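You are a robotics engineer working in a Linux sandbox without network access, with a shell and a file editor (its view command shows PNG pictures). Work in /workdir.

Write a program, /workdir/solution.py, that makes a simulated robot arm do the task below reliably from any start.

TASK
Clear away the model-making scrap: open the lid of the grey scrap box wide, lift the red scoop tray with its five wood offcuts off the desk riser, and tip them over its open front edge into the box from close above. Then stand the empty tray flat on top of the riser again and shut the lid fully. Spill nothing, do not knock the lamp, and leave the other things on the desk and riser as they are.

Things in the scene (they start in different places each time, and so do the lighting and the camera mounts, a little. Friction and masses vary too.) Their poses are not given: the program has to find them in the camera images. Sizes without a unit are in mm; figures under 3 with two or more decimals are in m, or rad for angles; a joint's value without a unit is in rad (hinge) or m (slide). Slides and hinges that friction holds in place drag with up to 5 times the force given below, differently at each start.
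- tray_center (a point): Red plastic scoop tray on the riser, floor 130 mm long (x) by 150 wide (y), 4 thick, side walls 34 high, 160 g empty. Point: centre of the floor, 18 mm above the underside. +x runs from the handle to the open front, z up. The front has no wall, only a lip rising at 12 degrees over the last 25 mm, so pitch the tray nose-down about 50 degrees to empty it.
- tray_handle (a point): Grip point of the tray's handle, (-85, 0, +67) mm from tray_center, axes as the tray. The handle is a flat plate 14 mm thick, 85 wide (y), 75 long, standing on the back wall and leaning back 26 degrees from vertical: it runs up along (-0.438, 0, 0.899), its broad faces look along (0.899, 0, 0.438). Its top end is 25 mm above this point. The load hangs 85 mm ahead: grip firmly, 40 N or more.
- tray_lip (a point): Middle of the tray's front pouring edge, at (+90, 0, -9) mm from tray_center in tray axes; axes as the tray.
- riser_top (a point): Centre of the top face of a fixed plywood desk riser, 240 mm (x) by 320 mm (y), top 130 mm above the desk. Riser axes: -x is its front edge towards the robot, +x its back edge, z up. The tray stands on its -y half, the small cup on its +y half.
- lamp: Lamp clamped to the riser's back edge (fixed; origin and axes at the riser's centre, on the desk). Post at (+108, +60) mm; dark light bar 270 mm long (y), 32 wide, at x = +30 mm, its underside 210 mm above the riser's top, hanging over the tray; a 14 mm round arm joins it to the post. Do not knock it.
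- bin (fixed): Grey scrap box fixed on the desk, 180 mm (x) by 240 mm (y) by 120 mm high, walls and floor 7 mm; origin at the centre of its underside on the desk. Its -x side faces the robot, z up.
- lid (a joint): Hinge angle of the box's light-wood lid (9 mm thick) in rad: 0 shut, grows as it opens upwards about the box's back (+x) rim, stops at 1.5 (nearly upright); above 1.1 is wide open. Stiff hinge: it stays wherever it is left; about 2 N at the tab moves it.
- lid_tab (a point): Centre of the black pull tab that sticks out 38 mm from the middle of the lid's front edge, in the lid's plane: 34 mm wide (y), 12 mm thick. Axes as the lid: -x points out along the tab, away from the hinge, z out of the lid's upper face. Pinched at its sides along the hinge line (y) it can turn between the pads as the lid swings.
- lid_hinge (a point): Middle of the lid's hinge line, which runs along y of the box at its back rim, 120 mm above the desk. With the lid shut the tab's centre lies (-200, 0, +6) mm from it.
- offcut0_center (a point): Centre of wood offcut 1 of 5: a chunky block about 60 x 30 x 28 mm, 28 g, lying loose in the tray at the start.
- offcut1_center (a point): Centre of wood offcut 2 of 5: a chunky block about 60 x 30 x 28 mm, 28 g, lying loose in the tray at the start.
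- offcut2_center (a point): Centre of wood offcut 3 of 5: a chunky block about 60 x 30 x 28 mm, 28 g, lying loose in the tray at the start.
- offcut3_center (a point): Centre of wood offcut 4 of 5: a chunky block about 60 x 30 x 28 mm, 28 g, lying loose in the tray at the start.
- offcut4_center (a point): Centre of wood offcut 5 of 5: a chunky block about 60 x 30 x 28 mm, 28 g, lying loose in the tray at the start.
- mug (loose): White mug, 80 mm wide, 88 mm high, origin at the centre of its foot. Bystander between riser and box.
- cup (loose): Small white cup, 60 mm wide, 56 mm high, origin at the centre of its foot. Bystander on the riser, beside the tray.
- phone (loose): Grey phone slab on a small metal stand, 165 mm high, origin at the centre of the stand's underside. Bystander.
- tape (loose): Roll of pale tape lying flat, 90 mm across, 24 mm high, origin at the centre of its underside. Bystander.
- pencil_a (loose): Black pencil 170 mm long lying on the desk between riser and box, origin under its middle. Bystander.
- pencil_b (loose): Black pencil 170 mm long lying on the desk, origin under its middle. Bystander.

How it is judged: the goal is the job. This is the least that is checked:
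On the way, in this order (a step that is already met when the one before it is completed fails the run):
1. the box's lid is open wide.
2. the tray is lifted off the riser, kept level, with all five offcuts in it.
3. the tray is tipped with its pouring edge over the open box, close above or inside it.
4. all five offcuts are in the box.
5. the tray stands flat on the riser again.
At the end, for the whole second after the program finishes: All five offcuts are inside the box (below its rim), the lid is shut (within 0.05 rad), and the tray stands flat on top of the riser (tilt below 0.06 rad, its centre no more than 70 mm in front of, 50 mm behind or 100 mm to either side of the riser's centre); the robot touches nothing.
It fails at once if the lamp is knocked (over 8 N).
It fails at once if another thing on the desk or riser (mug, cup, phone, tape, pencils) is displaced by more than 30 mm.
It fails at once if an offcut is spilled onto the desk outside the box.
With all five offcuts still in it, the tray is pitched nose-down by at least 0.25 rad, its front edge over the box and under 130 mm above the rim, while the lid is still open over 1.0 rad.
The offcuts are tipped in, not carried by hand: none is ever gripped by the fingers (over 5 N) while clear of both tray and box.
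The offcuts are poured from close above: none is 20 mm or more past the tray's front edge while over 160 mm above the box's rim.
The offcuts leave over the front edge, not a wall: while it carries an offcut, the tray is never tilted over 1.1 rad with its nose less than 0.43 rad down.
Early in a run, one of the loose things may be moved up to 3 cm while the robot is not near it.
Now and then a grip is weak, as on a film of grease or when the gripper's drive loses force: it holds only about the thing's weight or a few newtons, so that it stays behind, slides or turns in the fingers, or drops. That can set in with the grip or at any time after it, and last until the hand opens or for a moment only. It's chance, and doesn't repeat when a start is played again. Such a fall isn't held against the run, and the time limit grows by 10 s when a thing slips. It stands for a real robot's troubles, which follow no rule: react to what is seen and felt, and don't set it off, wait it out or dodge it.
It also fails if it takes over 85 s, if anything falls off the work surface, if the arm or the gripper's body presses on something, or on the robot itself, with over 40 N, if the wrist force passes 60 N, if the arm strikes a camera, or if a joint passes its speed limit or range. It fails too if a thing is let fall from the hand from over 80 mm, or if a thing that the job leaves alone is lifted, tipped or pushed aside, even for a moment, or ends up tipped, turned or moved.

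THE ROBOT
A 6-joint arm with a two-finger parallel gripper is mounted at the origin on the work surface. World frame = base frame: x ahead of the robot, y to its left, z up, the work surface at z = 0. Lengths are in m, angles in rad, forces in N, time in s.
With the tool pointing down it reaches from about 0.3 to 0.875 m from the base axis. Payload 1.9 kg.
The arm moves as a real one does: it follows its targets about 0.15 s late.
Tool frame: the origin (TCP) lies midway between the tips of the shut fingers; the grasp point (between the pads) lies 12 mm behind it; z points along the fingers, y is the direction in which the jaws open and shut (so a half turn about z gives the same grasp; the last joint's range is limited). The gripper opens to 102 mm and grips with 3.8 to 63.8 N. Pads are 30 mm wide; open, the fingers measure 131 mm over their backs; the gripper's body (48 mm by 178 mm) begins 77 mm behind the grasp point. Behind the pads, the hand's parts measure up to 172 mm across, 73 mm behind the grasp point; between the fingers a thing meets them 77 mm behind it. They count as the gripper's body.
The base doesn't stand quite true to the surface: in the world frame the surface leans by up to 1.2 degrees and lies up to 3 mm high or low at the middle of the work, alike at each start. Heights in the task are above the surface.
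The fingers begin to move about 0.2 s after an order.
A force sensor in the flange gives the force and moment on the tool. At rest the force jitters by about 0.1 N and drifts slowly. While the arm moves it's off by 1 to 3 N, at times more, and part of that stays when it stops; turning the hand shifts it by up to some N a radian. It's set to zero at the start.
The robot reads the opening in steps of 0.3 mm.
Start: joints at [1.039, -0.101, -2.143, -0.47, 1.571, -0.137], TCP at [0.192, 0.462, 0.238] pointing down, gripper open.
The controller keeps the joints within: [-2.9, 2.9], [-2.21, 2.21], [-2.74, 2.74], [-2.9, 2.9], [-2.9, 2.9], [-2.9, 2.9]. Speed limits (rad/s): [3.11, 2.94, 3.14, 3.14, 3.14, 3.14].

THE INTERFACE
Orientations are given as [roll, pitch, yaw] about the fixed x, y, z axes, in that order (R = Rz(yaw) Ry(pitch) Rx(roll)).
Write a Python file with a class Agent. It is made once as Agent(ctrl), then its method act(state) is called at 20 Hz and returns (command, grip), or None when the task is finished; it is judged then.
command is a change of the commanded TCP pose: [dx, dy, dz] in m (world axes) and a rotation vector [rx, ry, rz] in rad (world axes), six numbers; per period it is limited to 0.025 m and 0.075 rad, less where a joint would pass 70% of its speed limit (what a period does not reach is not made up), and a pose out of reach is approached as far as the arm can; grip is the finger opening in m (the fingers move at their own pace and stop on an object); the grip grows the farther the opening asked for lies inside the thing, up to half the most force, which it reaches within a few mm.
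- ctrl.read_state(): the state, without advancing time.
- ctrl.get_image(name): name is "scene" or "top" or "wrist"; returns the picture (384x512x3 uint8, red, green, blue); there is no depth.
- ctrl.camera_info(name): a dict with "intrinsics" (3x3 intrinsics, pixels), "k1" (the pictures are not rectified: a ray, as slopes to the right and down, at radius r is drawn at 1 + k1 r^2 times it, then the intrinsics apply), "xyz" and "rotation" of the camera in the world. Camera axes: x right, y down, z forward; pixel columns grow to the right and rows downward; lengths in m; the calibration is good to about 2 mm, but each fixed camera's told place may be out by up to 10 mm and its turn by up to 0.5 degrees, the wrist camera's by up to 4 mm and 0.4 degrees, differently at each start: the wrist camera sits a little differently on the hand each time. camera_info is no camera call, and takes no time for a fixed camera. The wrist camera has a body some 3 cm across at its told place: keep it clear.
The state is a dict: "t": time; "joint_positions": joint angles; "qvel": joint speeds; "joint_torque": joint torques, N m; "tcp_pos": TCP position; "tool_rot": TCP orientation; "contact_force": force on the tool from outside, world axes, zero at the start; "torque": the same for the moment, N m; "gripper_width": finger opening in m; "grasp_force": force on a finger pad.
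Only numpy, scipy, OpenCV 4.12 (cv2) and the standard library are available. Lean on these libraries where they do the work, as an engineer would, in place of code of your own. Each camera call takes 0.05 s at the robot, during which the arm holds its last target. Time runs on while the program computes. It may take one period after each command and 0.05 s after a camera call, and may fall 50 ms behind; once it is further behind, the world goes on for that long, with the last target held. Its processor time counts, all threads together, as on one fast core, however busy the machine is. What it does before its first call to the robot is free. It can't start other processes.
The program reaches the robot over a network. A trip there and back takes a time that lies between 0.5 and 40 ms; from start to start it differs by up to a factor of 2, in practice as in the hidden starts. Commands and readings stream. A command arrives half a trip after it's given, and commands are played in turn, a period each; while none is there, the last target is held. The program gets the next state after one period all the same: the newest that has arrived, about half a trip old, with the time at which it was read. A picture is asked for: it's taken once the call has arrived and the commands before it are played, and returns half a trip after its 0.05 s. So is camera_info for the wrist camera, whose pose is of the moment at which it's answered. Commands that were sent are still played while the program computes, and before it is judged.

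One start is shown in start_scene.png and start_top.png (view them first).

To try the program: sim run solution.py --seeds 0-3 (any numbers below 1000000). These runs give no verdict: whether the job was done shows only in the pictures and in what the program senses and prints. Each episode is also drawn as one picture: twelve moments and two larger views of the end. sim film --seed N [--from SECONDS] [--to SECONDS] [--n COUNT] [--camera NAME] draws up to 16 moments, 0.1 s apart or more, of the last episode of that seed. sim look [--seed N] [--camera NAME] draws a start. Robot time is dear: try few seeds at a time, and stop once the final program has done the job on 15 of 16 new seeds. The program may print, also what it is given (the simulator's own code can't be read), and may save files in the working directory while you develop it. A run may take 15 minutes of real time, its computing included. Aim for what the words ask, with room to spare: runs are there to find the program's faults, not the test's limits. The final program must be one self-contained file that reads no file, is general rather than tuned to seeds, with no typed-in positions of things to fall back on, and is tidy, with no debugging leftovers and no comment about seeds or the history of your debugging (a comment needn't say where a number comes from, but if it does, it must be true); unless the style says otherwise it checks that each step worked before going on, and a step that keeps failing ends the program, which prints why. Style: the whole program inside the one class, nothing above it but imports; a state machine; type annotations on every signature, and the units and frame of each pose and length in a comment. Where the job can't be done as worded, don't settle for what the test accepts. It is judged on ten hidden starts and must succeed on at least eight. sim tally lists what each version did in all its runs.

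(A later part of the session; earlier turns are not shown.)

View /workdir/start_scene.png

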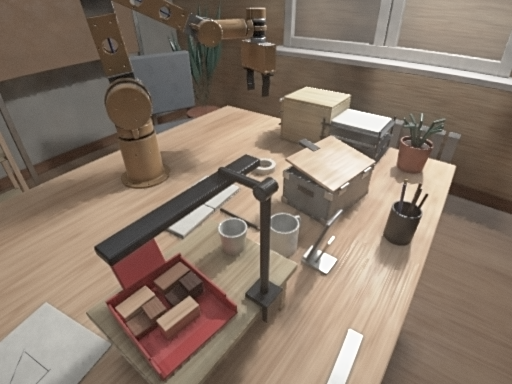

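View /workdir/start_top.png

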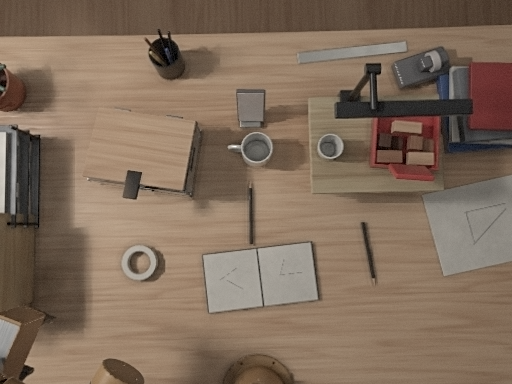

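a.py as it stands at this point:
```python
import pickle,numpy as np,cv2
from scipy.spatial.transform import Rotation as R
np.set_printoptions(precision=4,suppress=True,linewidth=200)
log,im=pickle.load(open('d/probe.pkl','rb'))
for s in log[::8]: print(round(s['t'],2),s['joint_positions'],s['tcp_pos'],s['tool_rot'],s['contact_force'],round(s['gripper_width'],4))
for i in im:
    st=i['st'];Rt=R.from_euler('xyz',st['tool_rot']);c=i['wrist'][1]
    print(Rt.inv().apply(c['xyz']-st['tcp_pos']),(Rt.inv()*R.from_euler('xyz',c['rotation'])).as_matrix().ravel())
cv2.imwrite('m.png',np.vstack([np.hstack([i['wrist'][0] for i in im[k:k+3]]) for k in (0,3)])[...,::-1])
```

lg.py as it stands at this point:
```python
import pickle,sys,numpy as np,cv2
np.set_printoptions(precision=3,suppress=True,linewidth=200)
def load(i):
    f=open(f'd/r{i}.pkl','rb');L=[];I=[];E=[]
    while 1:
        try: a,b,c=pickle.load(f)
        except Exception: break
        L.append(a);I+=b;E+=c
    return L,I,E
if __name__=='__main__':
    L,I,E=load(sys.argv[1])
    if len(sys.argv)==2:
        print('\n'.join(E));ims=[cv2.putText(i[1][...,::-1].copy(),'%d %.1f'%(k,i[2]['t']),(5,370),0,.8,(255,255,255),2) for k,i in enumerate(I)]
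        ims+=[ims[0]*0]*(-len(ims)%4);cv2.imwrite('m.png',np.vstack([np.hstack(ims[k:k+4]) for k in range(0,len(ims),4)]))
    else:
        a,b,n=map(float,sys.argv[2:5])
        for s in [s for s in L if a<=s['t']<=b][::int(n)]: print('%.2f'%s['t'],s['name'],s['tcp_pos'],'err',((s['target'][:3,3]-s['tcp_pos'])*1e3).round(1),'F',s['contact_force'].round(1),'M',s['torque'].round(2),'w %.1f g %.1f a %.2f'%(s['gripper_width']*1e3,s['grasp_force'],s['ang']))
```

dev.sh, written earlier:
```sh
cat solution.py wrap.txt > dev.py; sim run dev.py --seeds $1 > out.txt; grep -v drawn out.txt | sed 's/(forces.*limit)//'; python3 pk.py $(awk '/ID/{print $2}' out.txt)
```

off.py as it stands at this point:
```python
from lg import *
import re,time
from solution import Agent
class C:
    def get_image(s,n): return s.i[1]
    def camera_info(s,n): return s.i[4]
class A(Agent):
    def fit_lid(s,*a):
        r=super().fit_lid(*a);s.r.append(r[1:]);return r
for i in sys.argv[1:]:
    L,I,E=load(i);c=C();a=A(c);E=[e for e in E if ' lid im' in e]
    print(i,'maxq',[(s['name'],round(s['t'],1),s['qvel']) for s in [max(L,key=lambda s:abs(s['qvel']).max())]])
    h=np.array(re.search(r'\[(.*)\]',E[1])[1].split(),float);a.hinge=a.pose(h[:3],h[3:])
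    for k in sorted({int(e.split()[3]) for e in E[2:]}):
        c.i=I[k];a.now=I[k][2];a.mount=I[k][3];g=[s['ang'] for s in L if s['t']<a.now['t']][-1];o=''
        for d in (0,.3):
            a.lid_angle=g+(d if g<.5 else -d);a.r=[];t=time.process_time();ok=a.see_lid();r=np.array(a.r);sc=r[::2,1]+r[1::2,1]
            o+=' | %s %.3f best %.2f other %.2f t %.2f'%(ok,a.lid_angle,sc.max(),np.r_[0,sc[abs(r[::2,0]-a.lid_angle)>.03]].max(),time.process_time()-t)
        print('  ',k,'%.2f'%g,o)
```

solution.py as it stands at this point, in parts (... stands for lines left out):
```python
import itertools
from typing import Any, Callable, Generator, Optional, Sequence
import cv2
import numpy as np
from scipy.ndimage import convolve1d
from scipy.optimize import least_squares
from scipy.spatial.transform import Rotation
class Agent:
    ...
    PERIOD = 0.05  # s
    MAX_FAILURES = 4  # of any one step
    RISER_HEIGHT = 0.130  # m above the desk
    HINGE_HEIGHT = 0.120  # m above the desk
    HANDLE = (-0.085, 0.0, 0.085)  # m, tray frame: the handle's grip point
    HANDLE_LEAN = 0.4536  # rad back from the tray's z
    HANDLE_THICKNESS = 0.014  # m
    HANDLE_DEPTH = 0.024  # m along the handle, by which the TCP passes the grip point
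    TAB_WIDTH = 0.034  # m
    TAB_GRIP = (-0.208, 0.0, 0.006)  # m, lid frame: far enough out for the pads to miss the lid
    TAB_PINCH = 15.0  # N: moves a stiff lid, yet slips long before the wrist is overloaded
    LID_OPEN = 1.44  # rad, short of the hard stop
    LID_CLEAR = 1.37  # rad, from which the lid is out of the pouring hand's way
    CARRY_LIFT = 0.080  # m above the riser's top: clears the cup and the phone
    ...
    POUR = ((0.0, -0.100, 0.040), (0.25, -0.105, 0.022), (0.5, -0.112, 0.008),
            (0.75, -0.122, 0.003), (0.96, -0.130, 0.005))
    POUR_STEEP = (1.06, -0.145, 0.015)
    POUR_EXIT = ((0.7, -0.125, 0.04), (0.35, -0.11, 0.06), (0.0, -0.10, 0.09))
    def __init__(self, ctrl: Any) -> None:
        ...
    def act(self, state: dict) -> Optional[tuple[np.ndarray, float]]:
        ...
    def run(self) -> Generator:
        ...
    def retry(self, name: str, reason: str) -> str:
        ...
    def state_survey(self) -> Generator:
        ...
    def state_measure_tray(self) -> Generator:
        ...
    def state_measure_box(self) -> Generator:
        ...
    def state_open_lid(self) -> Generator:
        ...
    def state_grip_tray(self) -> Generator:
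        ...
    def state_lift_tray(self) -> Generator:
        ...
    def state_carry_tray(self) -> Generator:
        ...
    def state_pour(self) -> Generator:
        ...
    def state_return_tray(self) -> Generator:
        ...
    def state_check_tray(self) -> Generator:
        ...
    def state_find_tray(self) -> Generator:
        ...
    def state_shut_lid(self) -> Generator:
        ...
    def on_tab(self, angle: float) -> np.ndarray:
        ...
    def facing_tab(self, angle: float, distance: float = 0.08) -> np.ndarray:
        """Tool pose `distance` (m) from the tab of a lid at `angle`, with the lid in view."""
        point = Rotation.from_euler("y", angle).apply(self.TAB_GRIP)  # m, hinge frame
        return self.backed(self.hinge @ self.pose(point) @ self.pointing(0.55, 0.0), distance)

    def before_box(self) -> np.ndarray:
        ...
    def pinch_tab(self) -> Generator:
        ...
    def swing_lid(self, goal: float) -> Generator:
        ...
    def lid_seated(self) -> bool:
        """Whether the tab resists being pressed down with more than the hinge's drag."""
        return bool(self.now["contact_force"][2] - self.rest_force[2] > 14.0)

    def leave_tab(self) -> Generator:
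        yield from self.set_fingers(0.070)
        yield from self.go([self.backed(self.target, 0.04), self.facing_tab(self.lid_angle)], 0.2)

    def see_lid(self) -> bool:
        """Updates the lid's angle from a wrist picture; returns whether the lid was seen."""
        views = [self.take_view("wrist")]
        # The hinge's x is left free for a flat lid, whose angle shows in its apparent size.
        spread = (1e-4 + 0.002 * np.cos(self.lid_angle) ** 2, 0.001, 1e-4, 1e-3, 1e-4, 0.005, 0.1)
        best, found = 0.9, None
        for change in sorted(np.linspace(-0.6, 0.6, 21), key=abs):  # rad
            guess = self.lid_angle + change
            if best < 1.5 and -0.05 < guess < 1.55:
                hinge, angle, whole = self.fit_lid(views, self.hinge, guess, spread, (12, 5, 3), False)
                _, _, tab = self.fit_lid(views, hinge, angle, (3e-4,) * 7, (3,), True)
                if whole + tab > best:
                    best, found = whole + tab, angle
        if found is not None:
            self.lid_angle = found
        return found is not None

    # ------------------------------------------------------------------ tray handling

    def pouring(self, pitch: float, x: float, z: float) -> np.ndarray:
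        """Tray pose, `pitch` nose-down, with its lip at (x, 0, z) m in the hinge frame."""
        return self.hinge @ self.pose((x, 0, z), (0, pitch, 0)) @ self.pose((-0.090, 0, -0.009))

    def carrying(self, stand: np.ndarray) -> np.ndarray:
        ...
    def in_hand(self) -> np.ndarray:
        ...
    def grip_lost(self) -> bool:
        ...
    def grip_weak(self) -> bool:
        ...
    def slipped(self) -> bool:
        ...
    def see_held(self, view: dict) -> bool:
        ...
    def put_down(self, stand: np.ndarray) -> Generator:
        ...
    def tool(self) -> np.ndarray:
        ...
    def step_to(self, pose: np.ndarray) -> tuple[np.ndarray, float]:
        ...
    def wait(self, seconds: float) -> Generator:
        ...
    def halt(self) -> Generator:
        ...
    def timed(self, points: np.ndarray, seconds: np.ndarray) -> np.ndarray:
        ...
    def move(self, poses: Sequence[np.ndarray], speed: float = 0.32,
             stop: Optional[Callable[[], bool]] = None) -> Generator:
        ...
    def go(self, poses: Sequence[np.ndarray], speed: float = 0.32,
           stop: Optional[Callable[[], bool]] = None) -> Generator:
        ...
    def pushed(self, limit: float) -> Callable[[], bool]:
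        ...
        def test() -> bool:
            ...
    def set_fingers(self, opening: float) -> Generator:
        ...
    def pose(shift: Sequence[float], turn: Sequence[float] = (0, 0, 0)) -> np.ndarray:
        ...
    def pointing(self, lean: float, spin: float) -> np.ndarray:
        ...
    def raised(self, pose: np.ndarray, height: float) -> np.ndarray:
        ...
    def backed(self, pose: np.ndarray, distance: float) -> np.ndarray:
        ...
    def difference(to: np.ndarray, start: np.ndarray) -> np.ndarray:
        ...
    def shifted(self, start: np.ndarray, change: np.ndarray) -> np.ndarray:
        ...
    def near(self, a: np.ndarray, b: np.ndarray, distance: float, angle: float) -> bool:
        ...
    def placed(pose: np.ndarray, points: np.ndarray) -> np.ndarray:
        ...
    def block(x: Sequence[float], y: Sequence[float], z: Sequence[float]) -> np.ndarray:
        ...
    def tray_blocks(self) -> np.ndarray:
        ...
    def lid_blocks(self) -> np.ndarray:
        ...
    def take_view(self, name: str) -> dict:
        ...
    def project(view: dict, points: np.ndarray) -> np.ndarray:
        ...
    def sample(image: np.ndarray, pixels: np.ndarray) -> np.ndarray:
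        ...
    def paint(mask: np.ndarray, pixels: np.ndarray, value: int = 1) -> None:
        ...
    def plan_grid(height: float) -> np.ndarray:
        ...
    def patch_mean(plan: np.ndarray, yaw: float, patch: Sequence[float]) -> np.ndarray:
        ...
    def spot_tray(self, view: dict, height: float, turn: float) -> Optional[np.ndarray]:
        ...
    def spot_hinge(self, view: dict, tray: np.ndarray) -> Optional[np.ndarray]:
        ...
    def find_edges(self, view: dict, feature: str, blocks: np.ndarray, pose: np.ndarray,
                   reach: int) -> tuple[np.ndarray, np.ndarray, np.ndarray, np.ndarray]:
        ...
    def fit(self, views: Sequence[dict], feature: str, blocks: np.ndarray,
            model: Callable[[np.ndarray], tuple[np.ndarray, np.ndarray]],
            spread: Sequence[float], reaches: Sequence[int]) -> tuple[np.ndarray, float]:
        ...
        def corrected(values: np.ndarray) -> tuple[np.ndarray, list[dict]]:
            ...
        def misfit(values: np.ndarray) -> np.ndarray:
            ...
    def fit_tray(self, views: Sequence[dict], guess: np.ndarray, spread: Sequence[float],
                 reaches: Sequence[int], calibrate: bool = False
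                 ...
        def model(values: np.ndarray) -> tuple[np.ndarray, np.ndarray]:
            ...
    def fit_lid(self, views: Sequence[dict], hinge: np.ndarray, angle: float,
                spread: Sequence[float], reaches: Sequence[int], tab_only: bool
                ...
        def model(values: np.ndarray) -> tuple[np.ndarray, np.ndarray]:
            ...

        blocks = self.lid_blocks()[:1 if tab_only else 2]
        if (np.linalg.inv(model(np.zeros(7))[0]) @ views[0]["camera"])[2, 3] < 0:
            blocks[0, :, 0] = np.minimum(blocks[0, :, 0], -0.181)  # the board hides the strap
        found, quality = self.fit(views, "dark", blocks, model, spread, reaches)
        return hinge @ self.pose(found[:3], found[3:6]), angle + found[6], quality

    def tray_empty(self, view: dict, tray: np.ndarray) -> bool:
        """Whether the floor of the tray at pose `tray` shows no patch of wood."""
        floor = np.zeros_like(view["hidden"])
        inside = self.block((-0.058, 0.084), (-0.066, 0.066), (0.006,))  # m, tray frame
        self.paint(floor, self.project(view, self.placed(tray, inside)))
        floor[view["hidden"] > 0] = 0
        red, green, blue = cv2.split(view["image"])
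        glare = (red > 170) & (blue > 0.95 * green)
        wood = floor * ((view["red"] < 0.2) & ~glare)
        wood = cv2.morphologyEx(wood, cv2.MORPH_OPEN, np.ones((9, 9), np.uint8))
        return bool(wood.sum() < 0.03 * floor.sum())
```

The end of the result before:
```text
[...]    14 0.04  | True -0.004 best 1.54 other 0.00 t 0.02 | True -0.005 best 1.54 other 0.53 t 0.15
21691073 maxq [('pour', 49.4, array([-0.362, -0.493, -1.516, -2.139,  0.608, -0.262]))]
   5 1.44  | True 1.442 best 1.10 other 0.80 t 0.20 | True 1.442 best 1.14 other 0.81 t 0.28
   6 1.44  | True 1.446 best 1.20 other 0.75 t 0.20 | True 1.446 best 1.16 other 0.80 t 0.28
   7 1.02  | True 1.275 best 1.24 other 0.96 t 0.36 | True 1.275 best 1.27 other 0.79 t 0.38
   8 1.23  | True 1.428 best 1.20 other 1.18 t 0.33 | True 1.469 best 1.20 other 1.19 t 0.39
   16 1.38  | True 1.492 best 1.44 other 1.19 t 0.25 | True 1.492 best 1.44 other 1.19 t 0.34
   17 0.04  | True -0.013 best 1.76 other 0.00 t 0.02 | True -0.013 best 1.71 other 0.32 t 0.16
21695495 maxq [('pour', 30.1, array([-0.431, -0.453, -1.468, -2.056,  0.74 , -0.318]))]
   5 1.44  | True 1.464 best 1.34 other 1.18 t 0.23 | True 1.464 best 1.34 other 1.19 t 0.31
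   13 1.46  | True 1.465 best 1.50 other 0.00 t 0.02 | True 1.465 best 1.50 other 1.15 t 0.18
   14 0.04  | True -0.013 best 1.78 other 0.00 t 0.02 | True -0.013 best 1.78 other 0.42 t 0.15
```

```bash
cd /workdir; python3 - <<'E'
s=open('solution.py').read()
def sub(a,b,new):
    global s
    i=s.index(a);j=s.index(b,i);s=s[:i]+new+s[j:]
sub("    def see_lid","    # ------------------------------------------------------------------ tray handling",'''    def see_lid(self) -> bool:
        """Updates the lid's angle from a wrist picture; returns whether the lid was seen."""
        view = self.take_view("wrist")
        angles = np.arange(-0.03, 1.55, 0.01)
        contrast = np.array([self.tab_contrast(view, angle) for angle in angles])
        guess = angles[contrast.argmax()]
        # The hinge's x is left free for a flat lid, whose angle shows in its apparent size.
        flat = np.cos(guess) ** 2
        spread = (1e-4 + 0.002 * flat, 0.001, 1e-4, 1e-3, 1e-4, 0.005, 0.1)
        reaches = (12, 5, 3) if flat > 0.5 else (4, 3)
        _, angle, quality = self.fit_lid([view], self.hinge, guess, spread, reaches, False)
        if contrast.max() < 0.3 or quality < 0.35:
            return False
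        self.lid_angle = angle
        return True

''')
s=s.replace("    def tray_empty",'''    def tab_contrast(self, view: dict, angle: float) -> float:
        """How much darker the picture is on the tab than on the board, for a lid at `angle`."""
        lid = self.hinge @ self.pose((0, 0, 0), (0, angle, 0))
        x, _, z = (np.linalg.inv(lid) @ view["camera"])[:3, 3]
        # Points in m, lid frame, on whichever faces are turned more towards the camera.
        if z > -0.2 - x:
            tab = np.mgrid[-0.216:-0.157:8j, -0.012:0.012:5j, 0.012:0.012:1j]
            board = np.mgrid[-0.178:-0.150:4j, 0.025:0.050:5j, 0.009:0.009:1j]
        else:
            tab = np.mgrid[-0.219:-0.219:1j, -0.012:0.012:5j, 0.001:0.011:6j]
            board = np.mgrid[-0.181:-0.181:1j, 0.025:0.050:5j, 0.001:0.008:4j]
        tab, board = tab.reshape(3, -1).T, board.reshape(3, -1).T
        darkness = []
        for points in (tab, board, board * (1, -1, 1)):
            pixels = self.project(view, self.placed(lid, points))
            seen = self.sample(view["hidden"], pixels) == 0
            if seen.mean() < 0.5:
                return 0.0
            darkness.append(self.sample(view["dark"], pixels)[seen].mean())
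        return float(darkness[0] - max(darkness[1:]))

    def tray_empty''')
open('solution.py','w').write(s)
s=open('off.py').read()
s=s[:s.index("        for d in (0,.3)")]+'''        a.lid_angle=g;a.r=[];t=time.process_time();ok=a.see_lid();t=time.process_time()-t;v=a.take_view('wrist');an=np.arange(-.03,1.55,.01);cs=np.array([a.tab_contrast(v,x) for x in an])
        print('  ',k,'%.2f'%g,ok,np.array(a.r[0]),'guess %.2f c %.2f other %.2f t %.2f'%(an[cs.argmax()],cs.max(),cs[abs(an-an[cs.argmax()])>.2].max(),t))
'''
open('off.py','w').write(s)
E
OMP_NUM_THREADS=1 python3 off.py 21599775 21611470 21611472 21612659 21691074 21691073 21695495
```

```text
21599775 maxq [('measure_tray', 3.7, array([-0.   ,  0.   ,  0.001, -0.001, -0.002,  1.498]))]
   5 1.47 True [1.45  0.759] guess 1.47 c 0.44 other 0.00 t 0.03
   12 1.43 True [1.45 0.77] guess 1.45 c 0.69 other 0.00 t 0.02
   13 -0.03 True [0.036 0.936] guess 0.04 c 1.00 other 0.84 t 0.03
21611470 maxq [('return_tray', 29.1, array([-0.348, -0.482, -1.512, -2.148,  0.596, -0.246]))]
   5 1.50 False [1.523 0.341] guess 1.51 c 0.23 other 0.00 t 0.03
   12 1.43 True [1.479 0.724] guess 1.47 c 0.85 other 0.00 t 0.03
   13 0.03 True [0.087 0.903] guess 0.07 c 1.00 other 0.86 t 0.03
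   14 0.03 True [-0.002  0.899] guess -0.03 c 1.02 other 0.73 t 0.03
21611472 maxq [('return_tray', 28.9, array([-0.563, -0.561, -1.33 , -1.568,  0.996, -0.52 ]))]
   5 1.50 False [1.524 0.47 ] guess 1.52 c 0.11 other 0.00 t 0.04
   12 1.44 True [1.478 0.635] guess 1.47 c 0.77 other 0.00 t 0.03
   13 0.03 True [0.    0.918] guess 0.01 c 0.99 other 0.82 t 0.03
21612659 maxq [('return_tray', 29.0, array([-0.426, -0.433, -1.465, -2.063,  0.754, -0.301]))]
   5 1.50 False [1.509 0.434] guess 1.50 c 0.14 other 0.00 t 0.03
   12 1.43 True [1.471 0.839] guess 1.46 c 0.85 other 0.00 t 0.03
   13 0.03 True [0.04  0.911] guess 0.02 c 0.93 other 0.75 t 0.04
21691074 maxq [('pour', 33.4, array([ 0.405, -0.309, -1.36 , -2.069, -0.723,  0.299]))]
   5 1.44 True [1.454 0.905] guess 1.43 c 0.79 other 0.00 t 0.03
   13 1.45 True [1.454 0.871] guess 1.43 c 0.80 other 0.00 t 0.03
   14 0.04 True [-0.008  0.598] guess -0.03 c 0.71 other 0.54 t 0.04
21691073 maxq [('pour', 49.4, array([-0.362, -0.493, -1.516, -2.139,  0.608, -0.262]))]
   5 1.44 True [1.44  0.649] guess 1.42 c 0.80 other 0.00 t 0.03
   6 1.44 True [1.445 0.635] guess 1.43 c 0.82 other 0.02 t 0.03
   7 1.02 True [1.435 0.612] guess 1.41 c 0.87 other 0.09 t 0.04
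   8 1.23 True [1.427 0.67 ] guess 1.43 c 0.74 other 0.11 t 0.03
   16 1.38 True [1.443 0.67 ] guess 1.43 c 0.73 other 0.08 t 0.03
   17 0.04 True [-0.013  0.915] guess -0.03 c 1.03 other 0.77 t 0.03
21695495 maxq [('pour', 30.1, array([-0.431, -0.453, -1.468, -2.056,  0.74 , -0.318]))]
   5 1.44 True [1.462 0.802] guess 1.44 c 0.65 other 0.00 t 0.03
   13 1.46 True [1.463 0.86 ] guess 1.44 c 0.60 other 0.00 t 0.03
   14 0.04 True [-0.013  0.913] guess -0.02 c 0.88 other 0.72 t 0.03
```

```bash
cd /workdir; cat > ov.py <<'E'
import sys;sys.argv=sys.argv[:1]
from off import *
o=[]
for i in ('21611470','21611472','21599775'):
    L,I,E=load(i);c=C();a=A(c);E=[e for e in E if ' lid im' in e]
    h=np.array(re.search(r'\[(.*)\]',E[1])[1].split(),float);a.hinge=a.pose(h[:3],h[3:])
    for k in (5,12):
        c.i=I[k];a.now=I[k][2];a.mount=I[k][3];v=a.take_view('wrist');im=cv2.resize(I[k][1][...,::-1],None,fx=3,fy=3,interpolation=cv2.INTER_CUBIC)
        print(a.now['qvel'],(np.linalg.inv(a.tool())@v['camera'])[:3,3])
        B=list(a.placed(a.hinge@a.pose((0,0,0),(0,1.478 if i>'216' else 1.45,0)),a.lid_blocks()))+[a.placed(a.hinge,a.block((-.18,0),(-.12,.12),(-.001,0)))]
        for b in B:
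            u=np.round(a.project(v,b)*3+1).astype(int)
            for p in range(8):
                for q in (1,2,4): cv2.line(im,tuple(u[p]),tuple(u[p^q]),(0,255,0))
        o.append(im[480:960,150:1300])
cv2.imwrite('m.png',np.vstack([np.hstack(o[k:k+2]) for k in (0,2,4)]))
E
python3 ov.py; python3 lg.py 21611472 14.6 15.8 1
```

View /workdir/m.png

```text
[ 0.     0.001 -0.002  0.009  0.003 -0.002] [ 0.07   0.018 -0.171]
[ 0.006  0.006  0.013  0.003 -0.002  0.002] [ 0.07   0.018 -0.171]
[ 0.     0.    -0.     0.01   0.002 -0.003] [ 0.068  0.02  -0.171]
[ 0.004  0.004  0.014 -0.002 -0.002  0.005] [ 0.069  0.02  -0.171]
[ 0.     0.     0.002  0.01   0.002 -0.004] [ 0.072  0.019 -0.171]
[ 0.005  0.007  0.011 -0.003 -0.003  0.006] [ 0.072  0.019 -0.17 ]
14.62 open_lid [ 0.707 -0.252  0.326] err [-16.2  -4.2  29.6] F [ 0.6 -1.7 -1.4] M [-0.1   0.47 -0.02] w 69.9 g 0.0 a 1.50
14.68 open_lid [ 0.704 -0.253  0.332] err [-18.3  -4.5  32.9] F [ 0.4 -2.  -1.6] M [-0.09  0.47 -0.02] w 69.9 g 0.0 a 1.50
14.72 open_lid [ 0.701 -0.254  0.338] err [-19.2  -4.4  33.8] F [-0.6 -1.3  0. ] M [-0.1   0.46 -0.03] w 69.9 g 0.0 a 1.50
14.78 open_lid [ 0.696 -0.255  0.347] err [-19.   -4.2  32.3] F [ 0.4 -1.3 -0.2] M [-0.1   0.46 -0.03] w 69.9 g 0.0 a 1.50
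14.82 open_lid [ 0.692 -0.256  0.355] err [-17.5  -3.7  28.8] F [-0.2 -1.5  0.2] M [-0.1   0.45 -0.03] w 69.9 g 0.0 a 1.50
14.88 open_lid [ 0.687 -0.257  0.364] err [-14.9  -3.   23.5] F [-0.4 -1.6  0.2] M [-0.09  0.45 -0.02] w 69.9 g 0.0 a 1.50
14.93 open_lid [ 0.683 -0.258  0.372] err [-11.7  -2.3  17.1] F [-0.8 -2.  -0.1] M [-0.1   0.46 -0.03] w 69.9 g 0.0 a 1.50
14.97 open_lid [ 0.679 -0.259  0.379] err [-8.3 -1.5 10.7] F [-1.  -1.   0.4] M [-0.09  0.46 -0.02] w 69.9 g 0.0 a 1.50
15.03 open_lid [ 0.676 -0.259  0.385] err [-5.3 -0.9  5.2] F [-1.2 -2.5 -0.4] M [-0.09  0.45 -0.03] w 69.9 g 0.0 a 1.50
15.07 open_lid [ 0.674 -0.26   0.389] err [-3.  -0.5  1.6] F [-0.6 -2.6  0.7] M [-0.09  0.46 -0.03] w 69.9 g 0.0 a 1.50
15.12 open_lid [ 0.672 -0.26   0.39 ] err [-1.6 -0.3 -0. ] F [ 0.4 -1.9  0.6] M [-0.09  0.46 -0.03] w 69.9 g 0.0 a 1.50
15.18 open_lid [ 0.671 -0.26   0.39 ] err [-0.8 -0.2 -0.3] F [ 0.6 -1.4  0.6] M [-0.09  0.45 -0.02] w 69.9 g 0.0 a 1.50
15.22 open_lid [ 0.671 -0.26   0.39 ] err [-0.5 -0.3  0.3] F [ 0.  -1.5  0.4] M [-0.1   0.44 -0.03] w 69.9 g 0.0 a 1.50
15.28 open_lid [ 0.671 -0.26   0.389] err [-0.2 -0.4  0.9] F [-0.1 -1.4  0.1] M [-0.09  0.45 -0.02] w 69.9 g 0.0 a 1.50
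15.32 open_lid [ 0.671 -0.26   0.389] err [-0.5 -0.5  1.1] F [ 0.1 -1.2  0.4] M [-0.09  0.45 -0.02] w 69.9 g 0.0 a 1.44
15.46 open_lid [ 0.671 -0.26   0.389] err [-1.8 -0.9  1.2] F [ 0.3 -1.2 -0. ] M [-0.09  0.45 -0.03] w 69.9 g 0.0 a 1.44
15.51 open_lid [ 0.671 -0.26   0.389] err [-5.2 -1.6  0.9] F [ 0.7 -1.4 -0.1] M [-0.1   0.44 -0.02] w 69.9 g 0.0 a 1.44
15.56 open_lid [ 0.67  -0.26   0.389] err [-11.2  -2.7   0.2] F [ 0.9 -1.6  0.2] M [-0.09  0.43 -0.03] w 69.9 g 0.0 a 1.44
15.61 open_lid [ 0.67  -0.26   0.389] err [-19.8  -4.5  -0.5] F [ 0.7 -0.9  0.2] M [-0.09  0.41 -0.02] w 69.9 g 0.0 a 1.44
15.66 open_lid [ 0.668 -0.26   0.388] err [-30.   -6.7  -1.1] F [ 2.3 -1.2  1. ] M [-0.08  0.38 -0.02] w 69.9 g 0.0 a 1.44
15.71 open_lid [ 0.664 -0.261  0.388] err [-40.3  -8.9  -1.5] F [ 2.8 -1.4 -0.1] M [-0.08  0.37 -0.02] w 69.9 g 0.0 a 1.44
15.76 open_lid [ 0.657 -0.262  0.387] err [-49.3 -10.9  -1.9] F [ 2.  -1.4 -0.7] M [-0.07  0.38 -0.02] w 69.9 g 0.0 a 1.44
```

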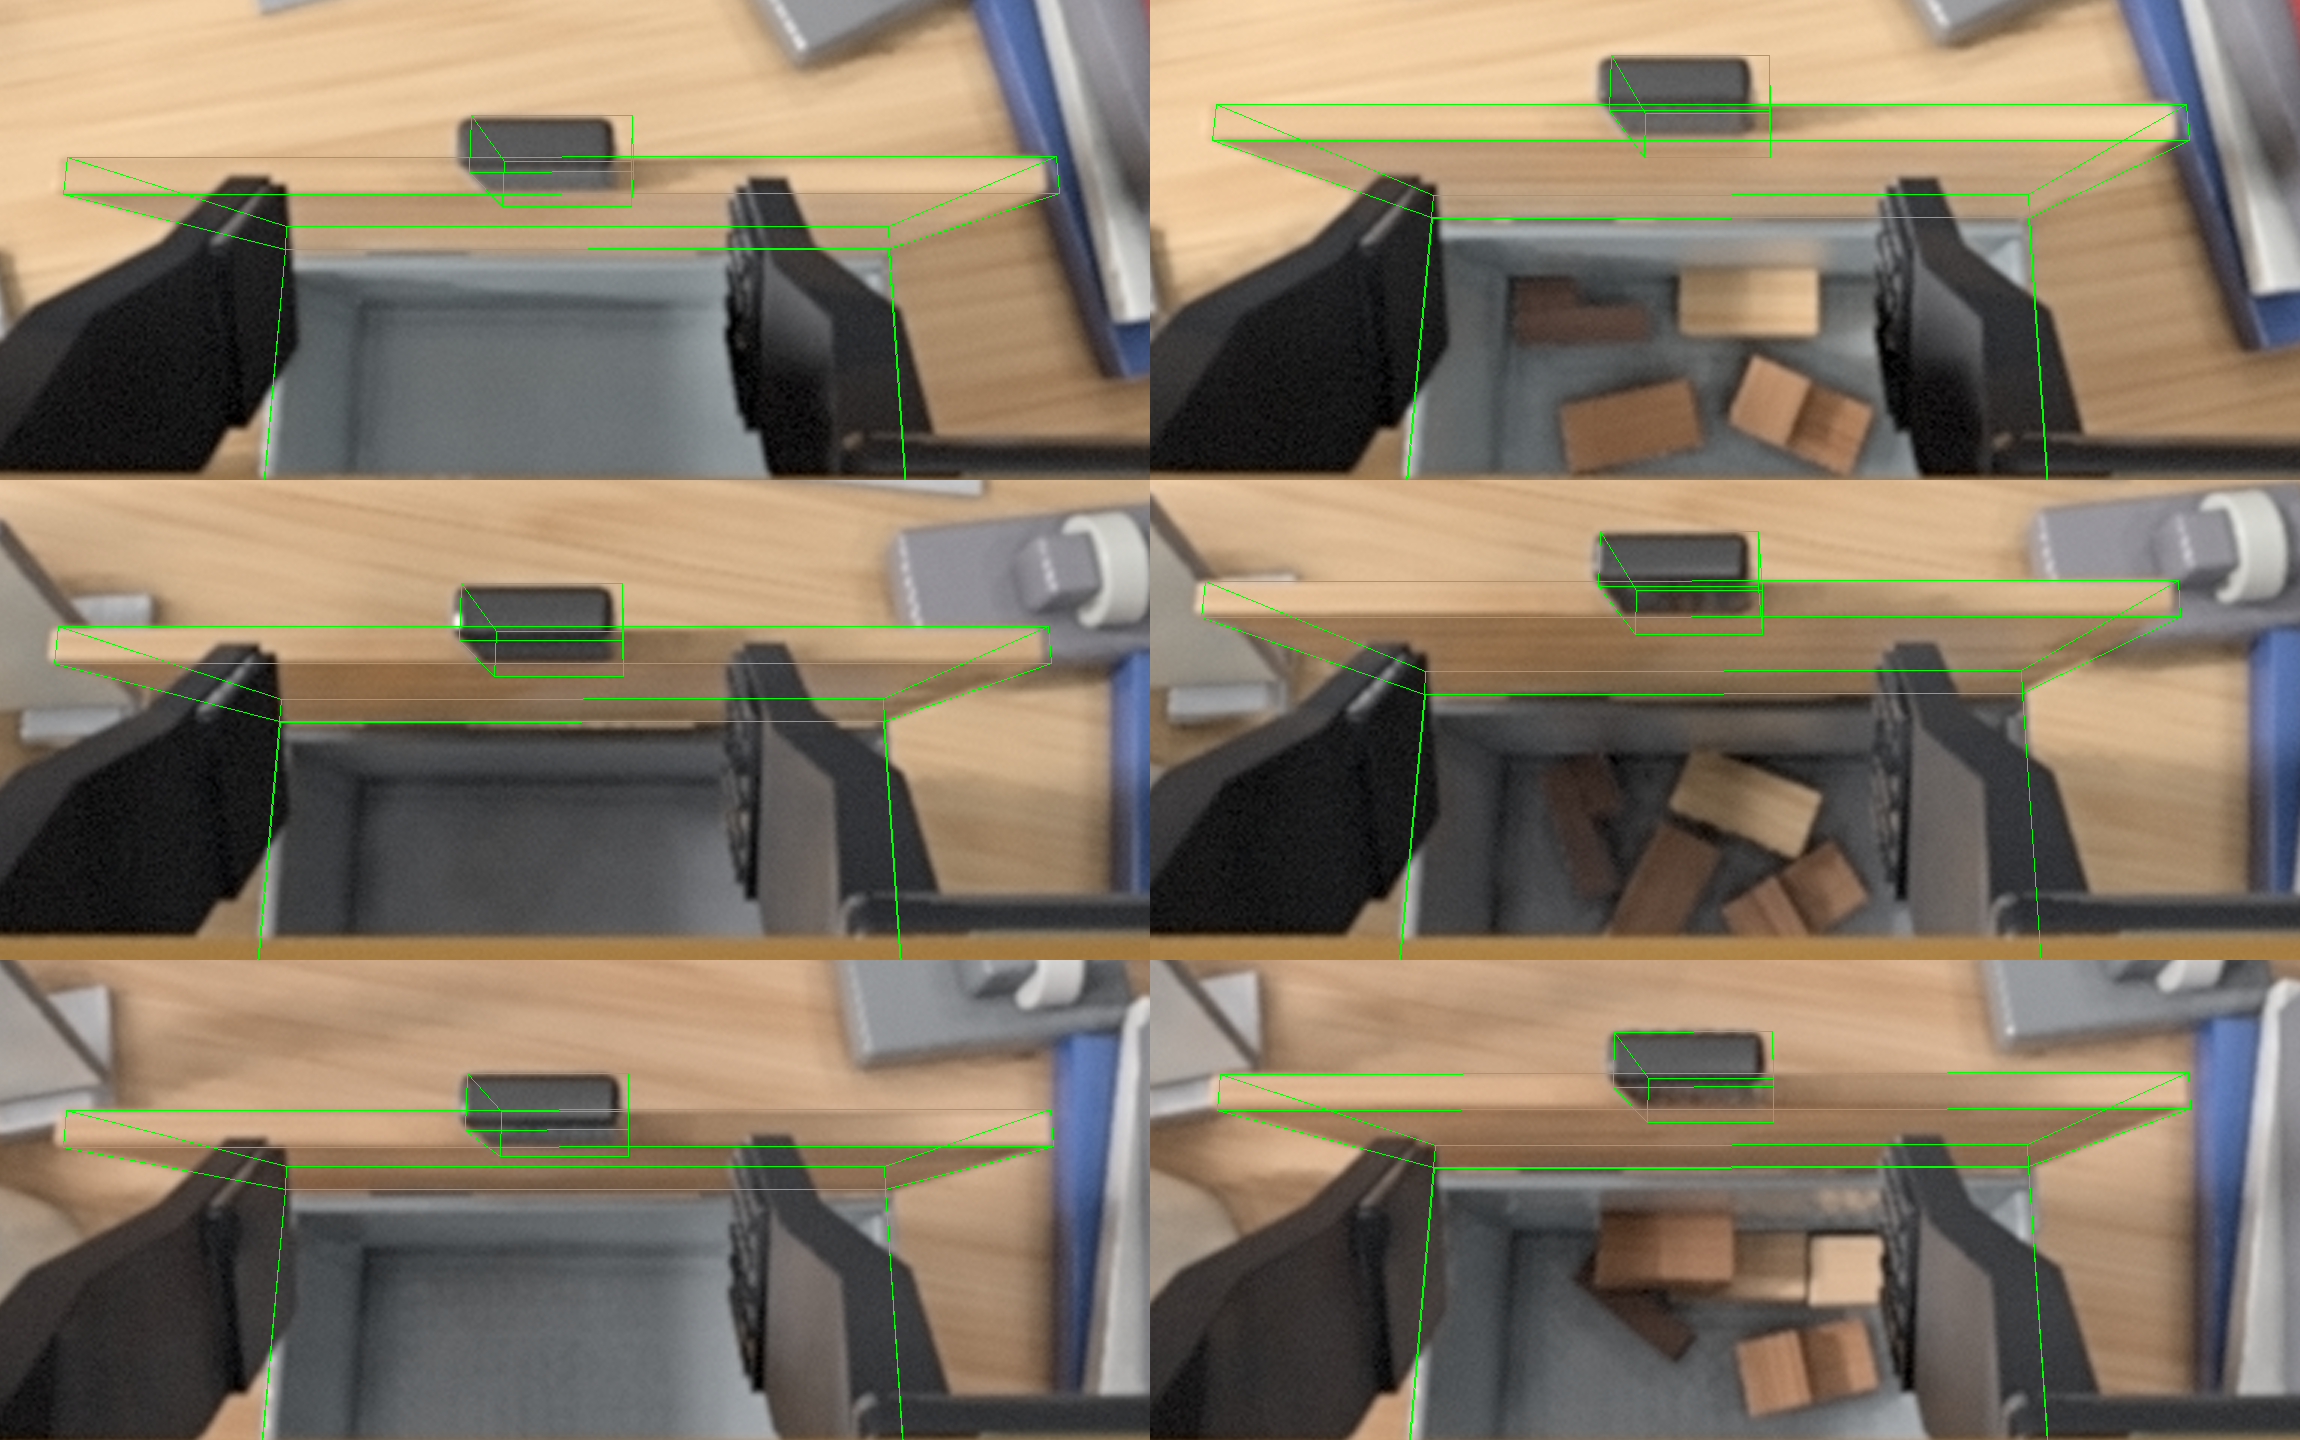

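```bash
cd /workdir; python3 - <<'E'
s=open('solution.py').read()
s=s.replace("""        return self.backed(self.hinge @ self.pose(point) @ self.pointing(0.55, 0.0), distance)
""","""        stand_off = (-0.018 * angle, 0, -distance)  # m, tool frame: keeps the fingers off the tab
        return self.hinge @ self.pose(point) @ self.pointing(0.55, 0.0) @ self.pose(stand_off)
""").replace("keeps the fingers off the tab","the fingers must not hide it")
s=s.replace("0.025:0.050:5j","0.023:0.043:5j")
s=s.replace("spread = (1e-4 + 0.002 * flat, 0.001,","spread = (1e-4 + 0.002 * flat, 0.002,")
open('solution.py','w').write(s)
E
sh dev.sh 5-8
```

```text
seed 5: ran (51.24 s, 0.45 s of it while the program computed)
  peaks : {'wrist_N': 19.79, 'joint_speed': 0.48}
  printed:
    ID 21755148
seed 6: ran (49.87 s, 0.51 s of it while the program computed)
  peaks : {'wrist_N': 26.95, 'joint_speed': 0.56}
  printed:
    ID 21755133
seed 7: ran (50.08 s, 0.49 s of it while the program computed)
  peaks : {'wrist_N': 25.18, 'joint_speed': 0.57}
  printed:
    ID 21755136
seed 8: ran (51.28 s, 0.46 s of it while the program computed)
  peaks : {'wrist_N': 19.02, 'joint_speed': 0.55}
  printed:
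    ID 21755128
4 run
21755148 open_lid@9:12 grip_tray@19:5 lift_tray@22:6 carry_tray@23:7 pour@27:6 return_tray@31:7 check_tray@37:5 shut_lid@41:21
    lid ['0.118 q 0.73', '1.435 q 0.59', '1.448 q 0.67', '0.000 q 0.79'] trayq ['0.77', '0.86', '0.96', '0.88', '0.80', '0.89', '0.80', '0.90', '0.90'] ['True', 'True']
21755133 open_lid@9:10 grip_tray@18:3 lift_tray@21:4 carry_tray@22:5 pour@26:5 return_tray@30:7 check_tray@36:5 shut_lid@40:30
    lid ['0.114 q 0.86', '1.422 q 0.86', '1.421 q 0.88', '0.005 q 0.93'] trayq ['0.89', '0.93', '0.93', '0.90', '0.88', '0.91', '0.90', '0.95', '0.93'] ['True', 'True']
21755136 open_lid@9:11 grip_tray@18:3 lift_tray@21:4 carry_tray@22:5 pour@26:4 return_tray@30:8 check_tray@36:4 shut_lid@40:27
    lid ['0.135 q 0.89', '1.428 q 0.71', '1.430 q 0.73', '-0.011 q 0.99'] trayq ['0.91', '0.91', '0.92', '0.80', '0.91', '0.91', '0.83', '0.96', '0.95'] ['True', 'True']
21755128 open_lid@9:22 grip_tray@19:2 lift_tray@22:5 carry_tray@23:6 pour@27:5 return_tray@31:5 check_tray@36:8 shut_lid@41:26
    lid ['0.023 q 0.94', '1.409 q 0.84', '1.410 q 0.85', '0.007 q 0.94'] trayq ['0.90', '0.90', '0.87', '0.92', '0.88', '0.88', '0.78', '0.95', '0.94'] ['True', 'True']
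```

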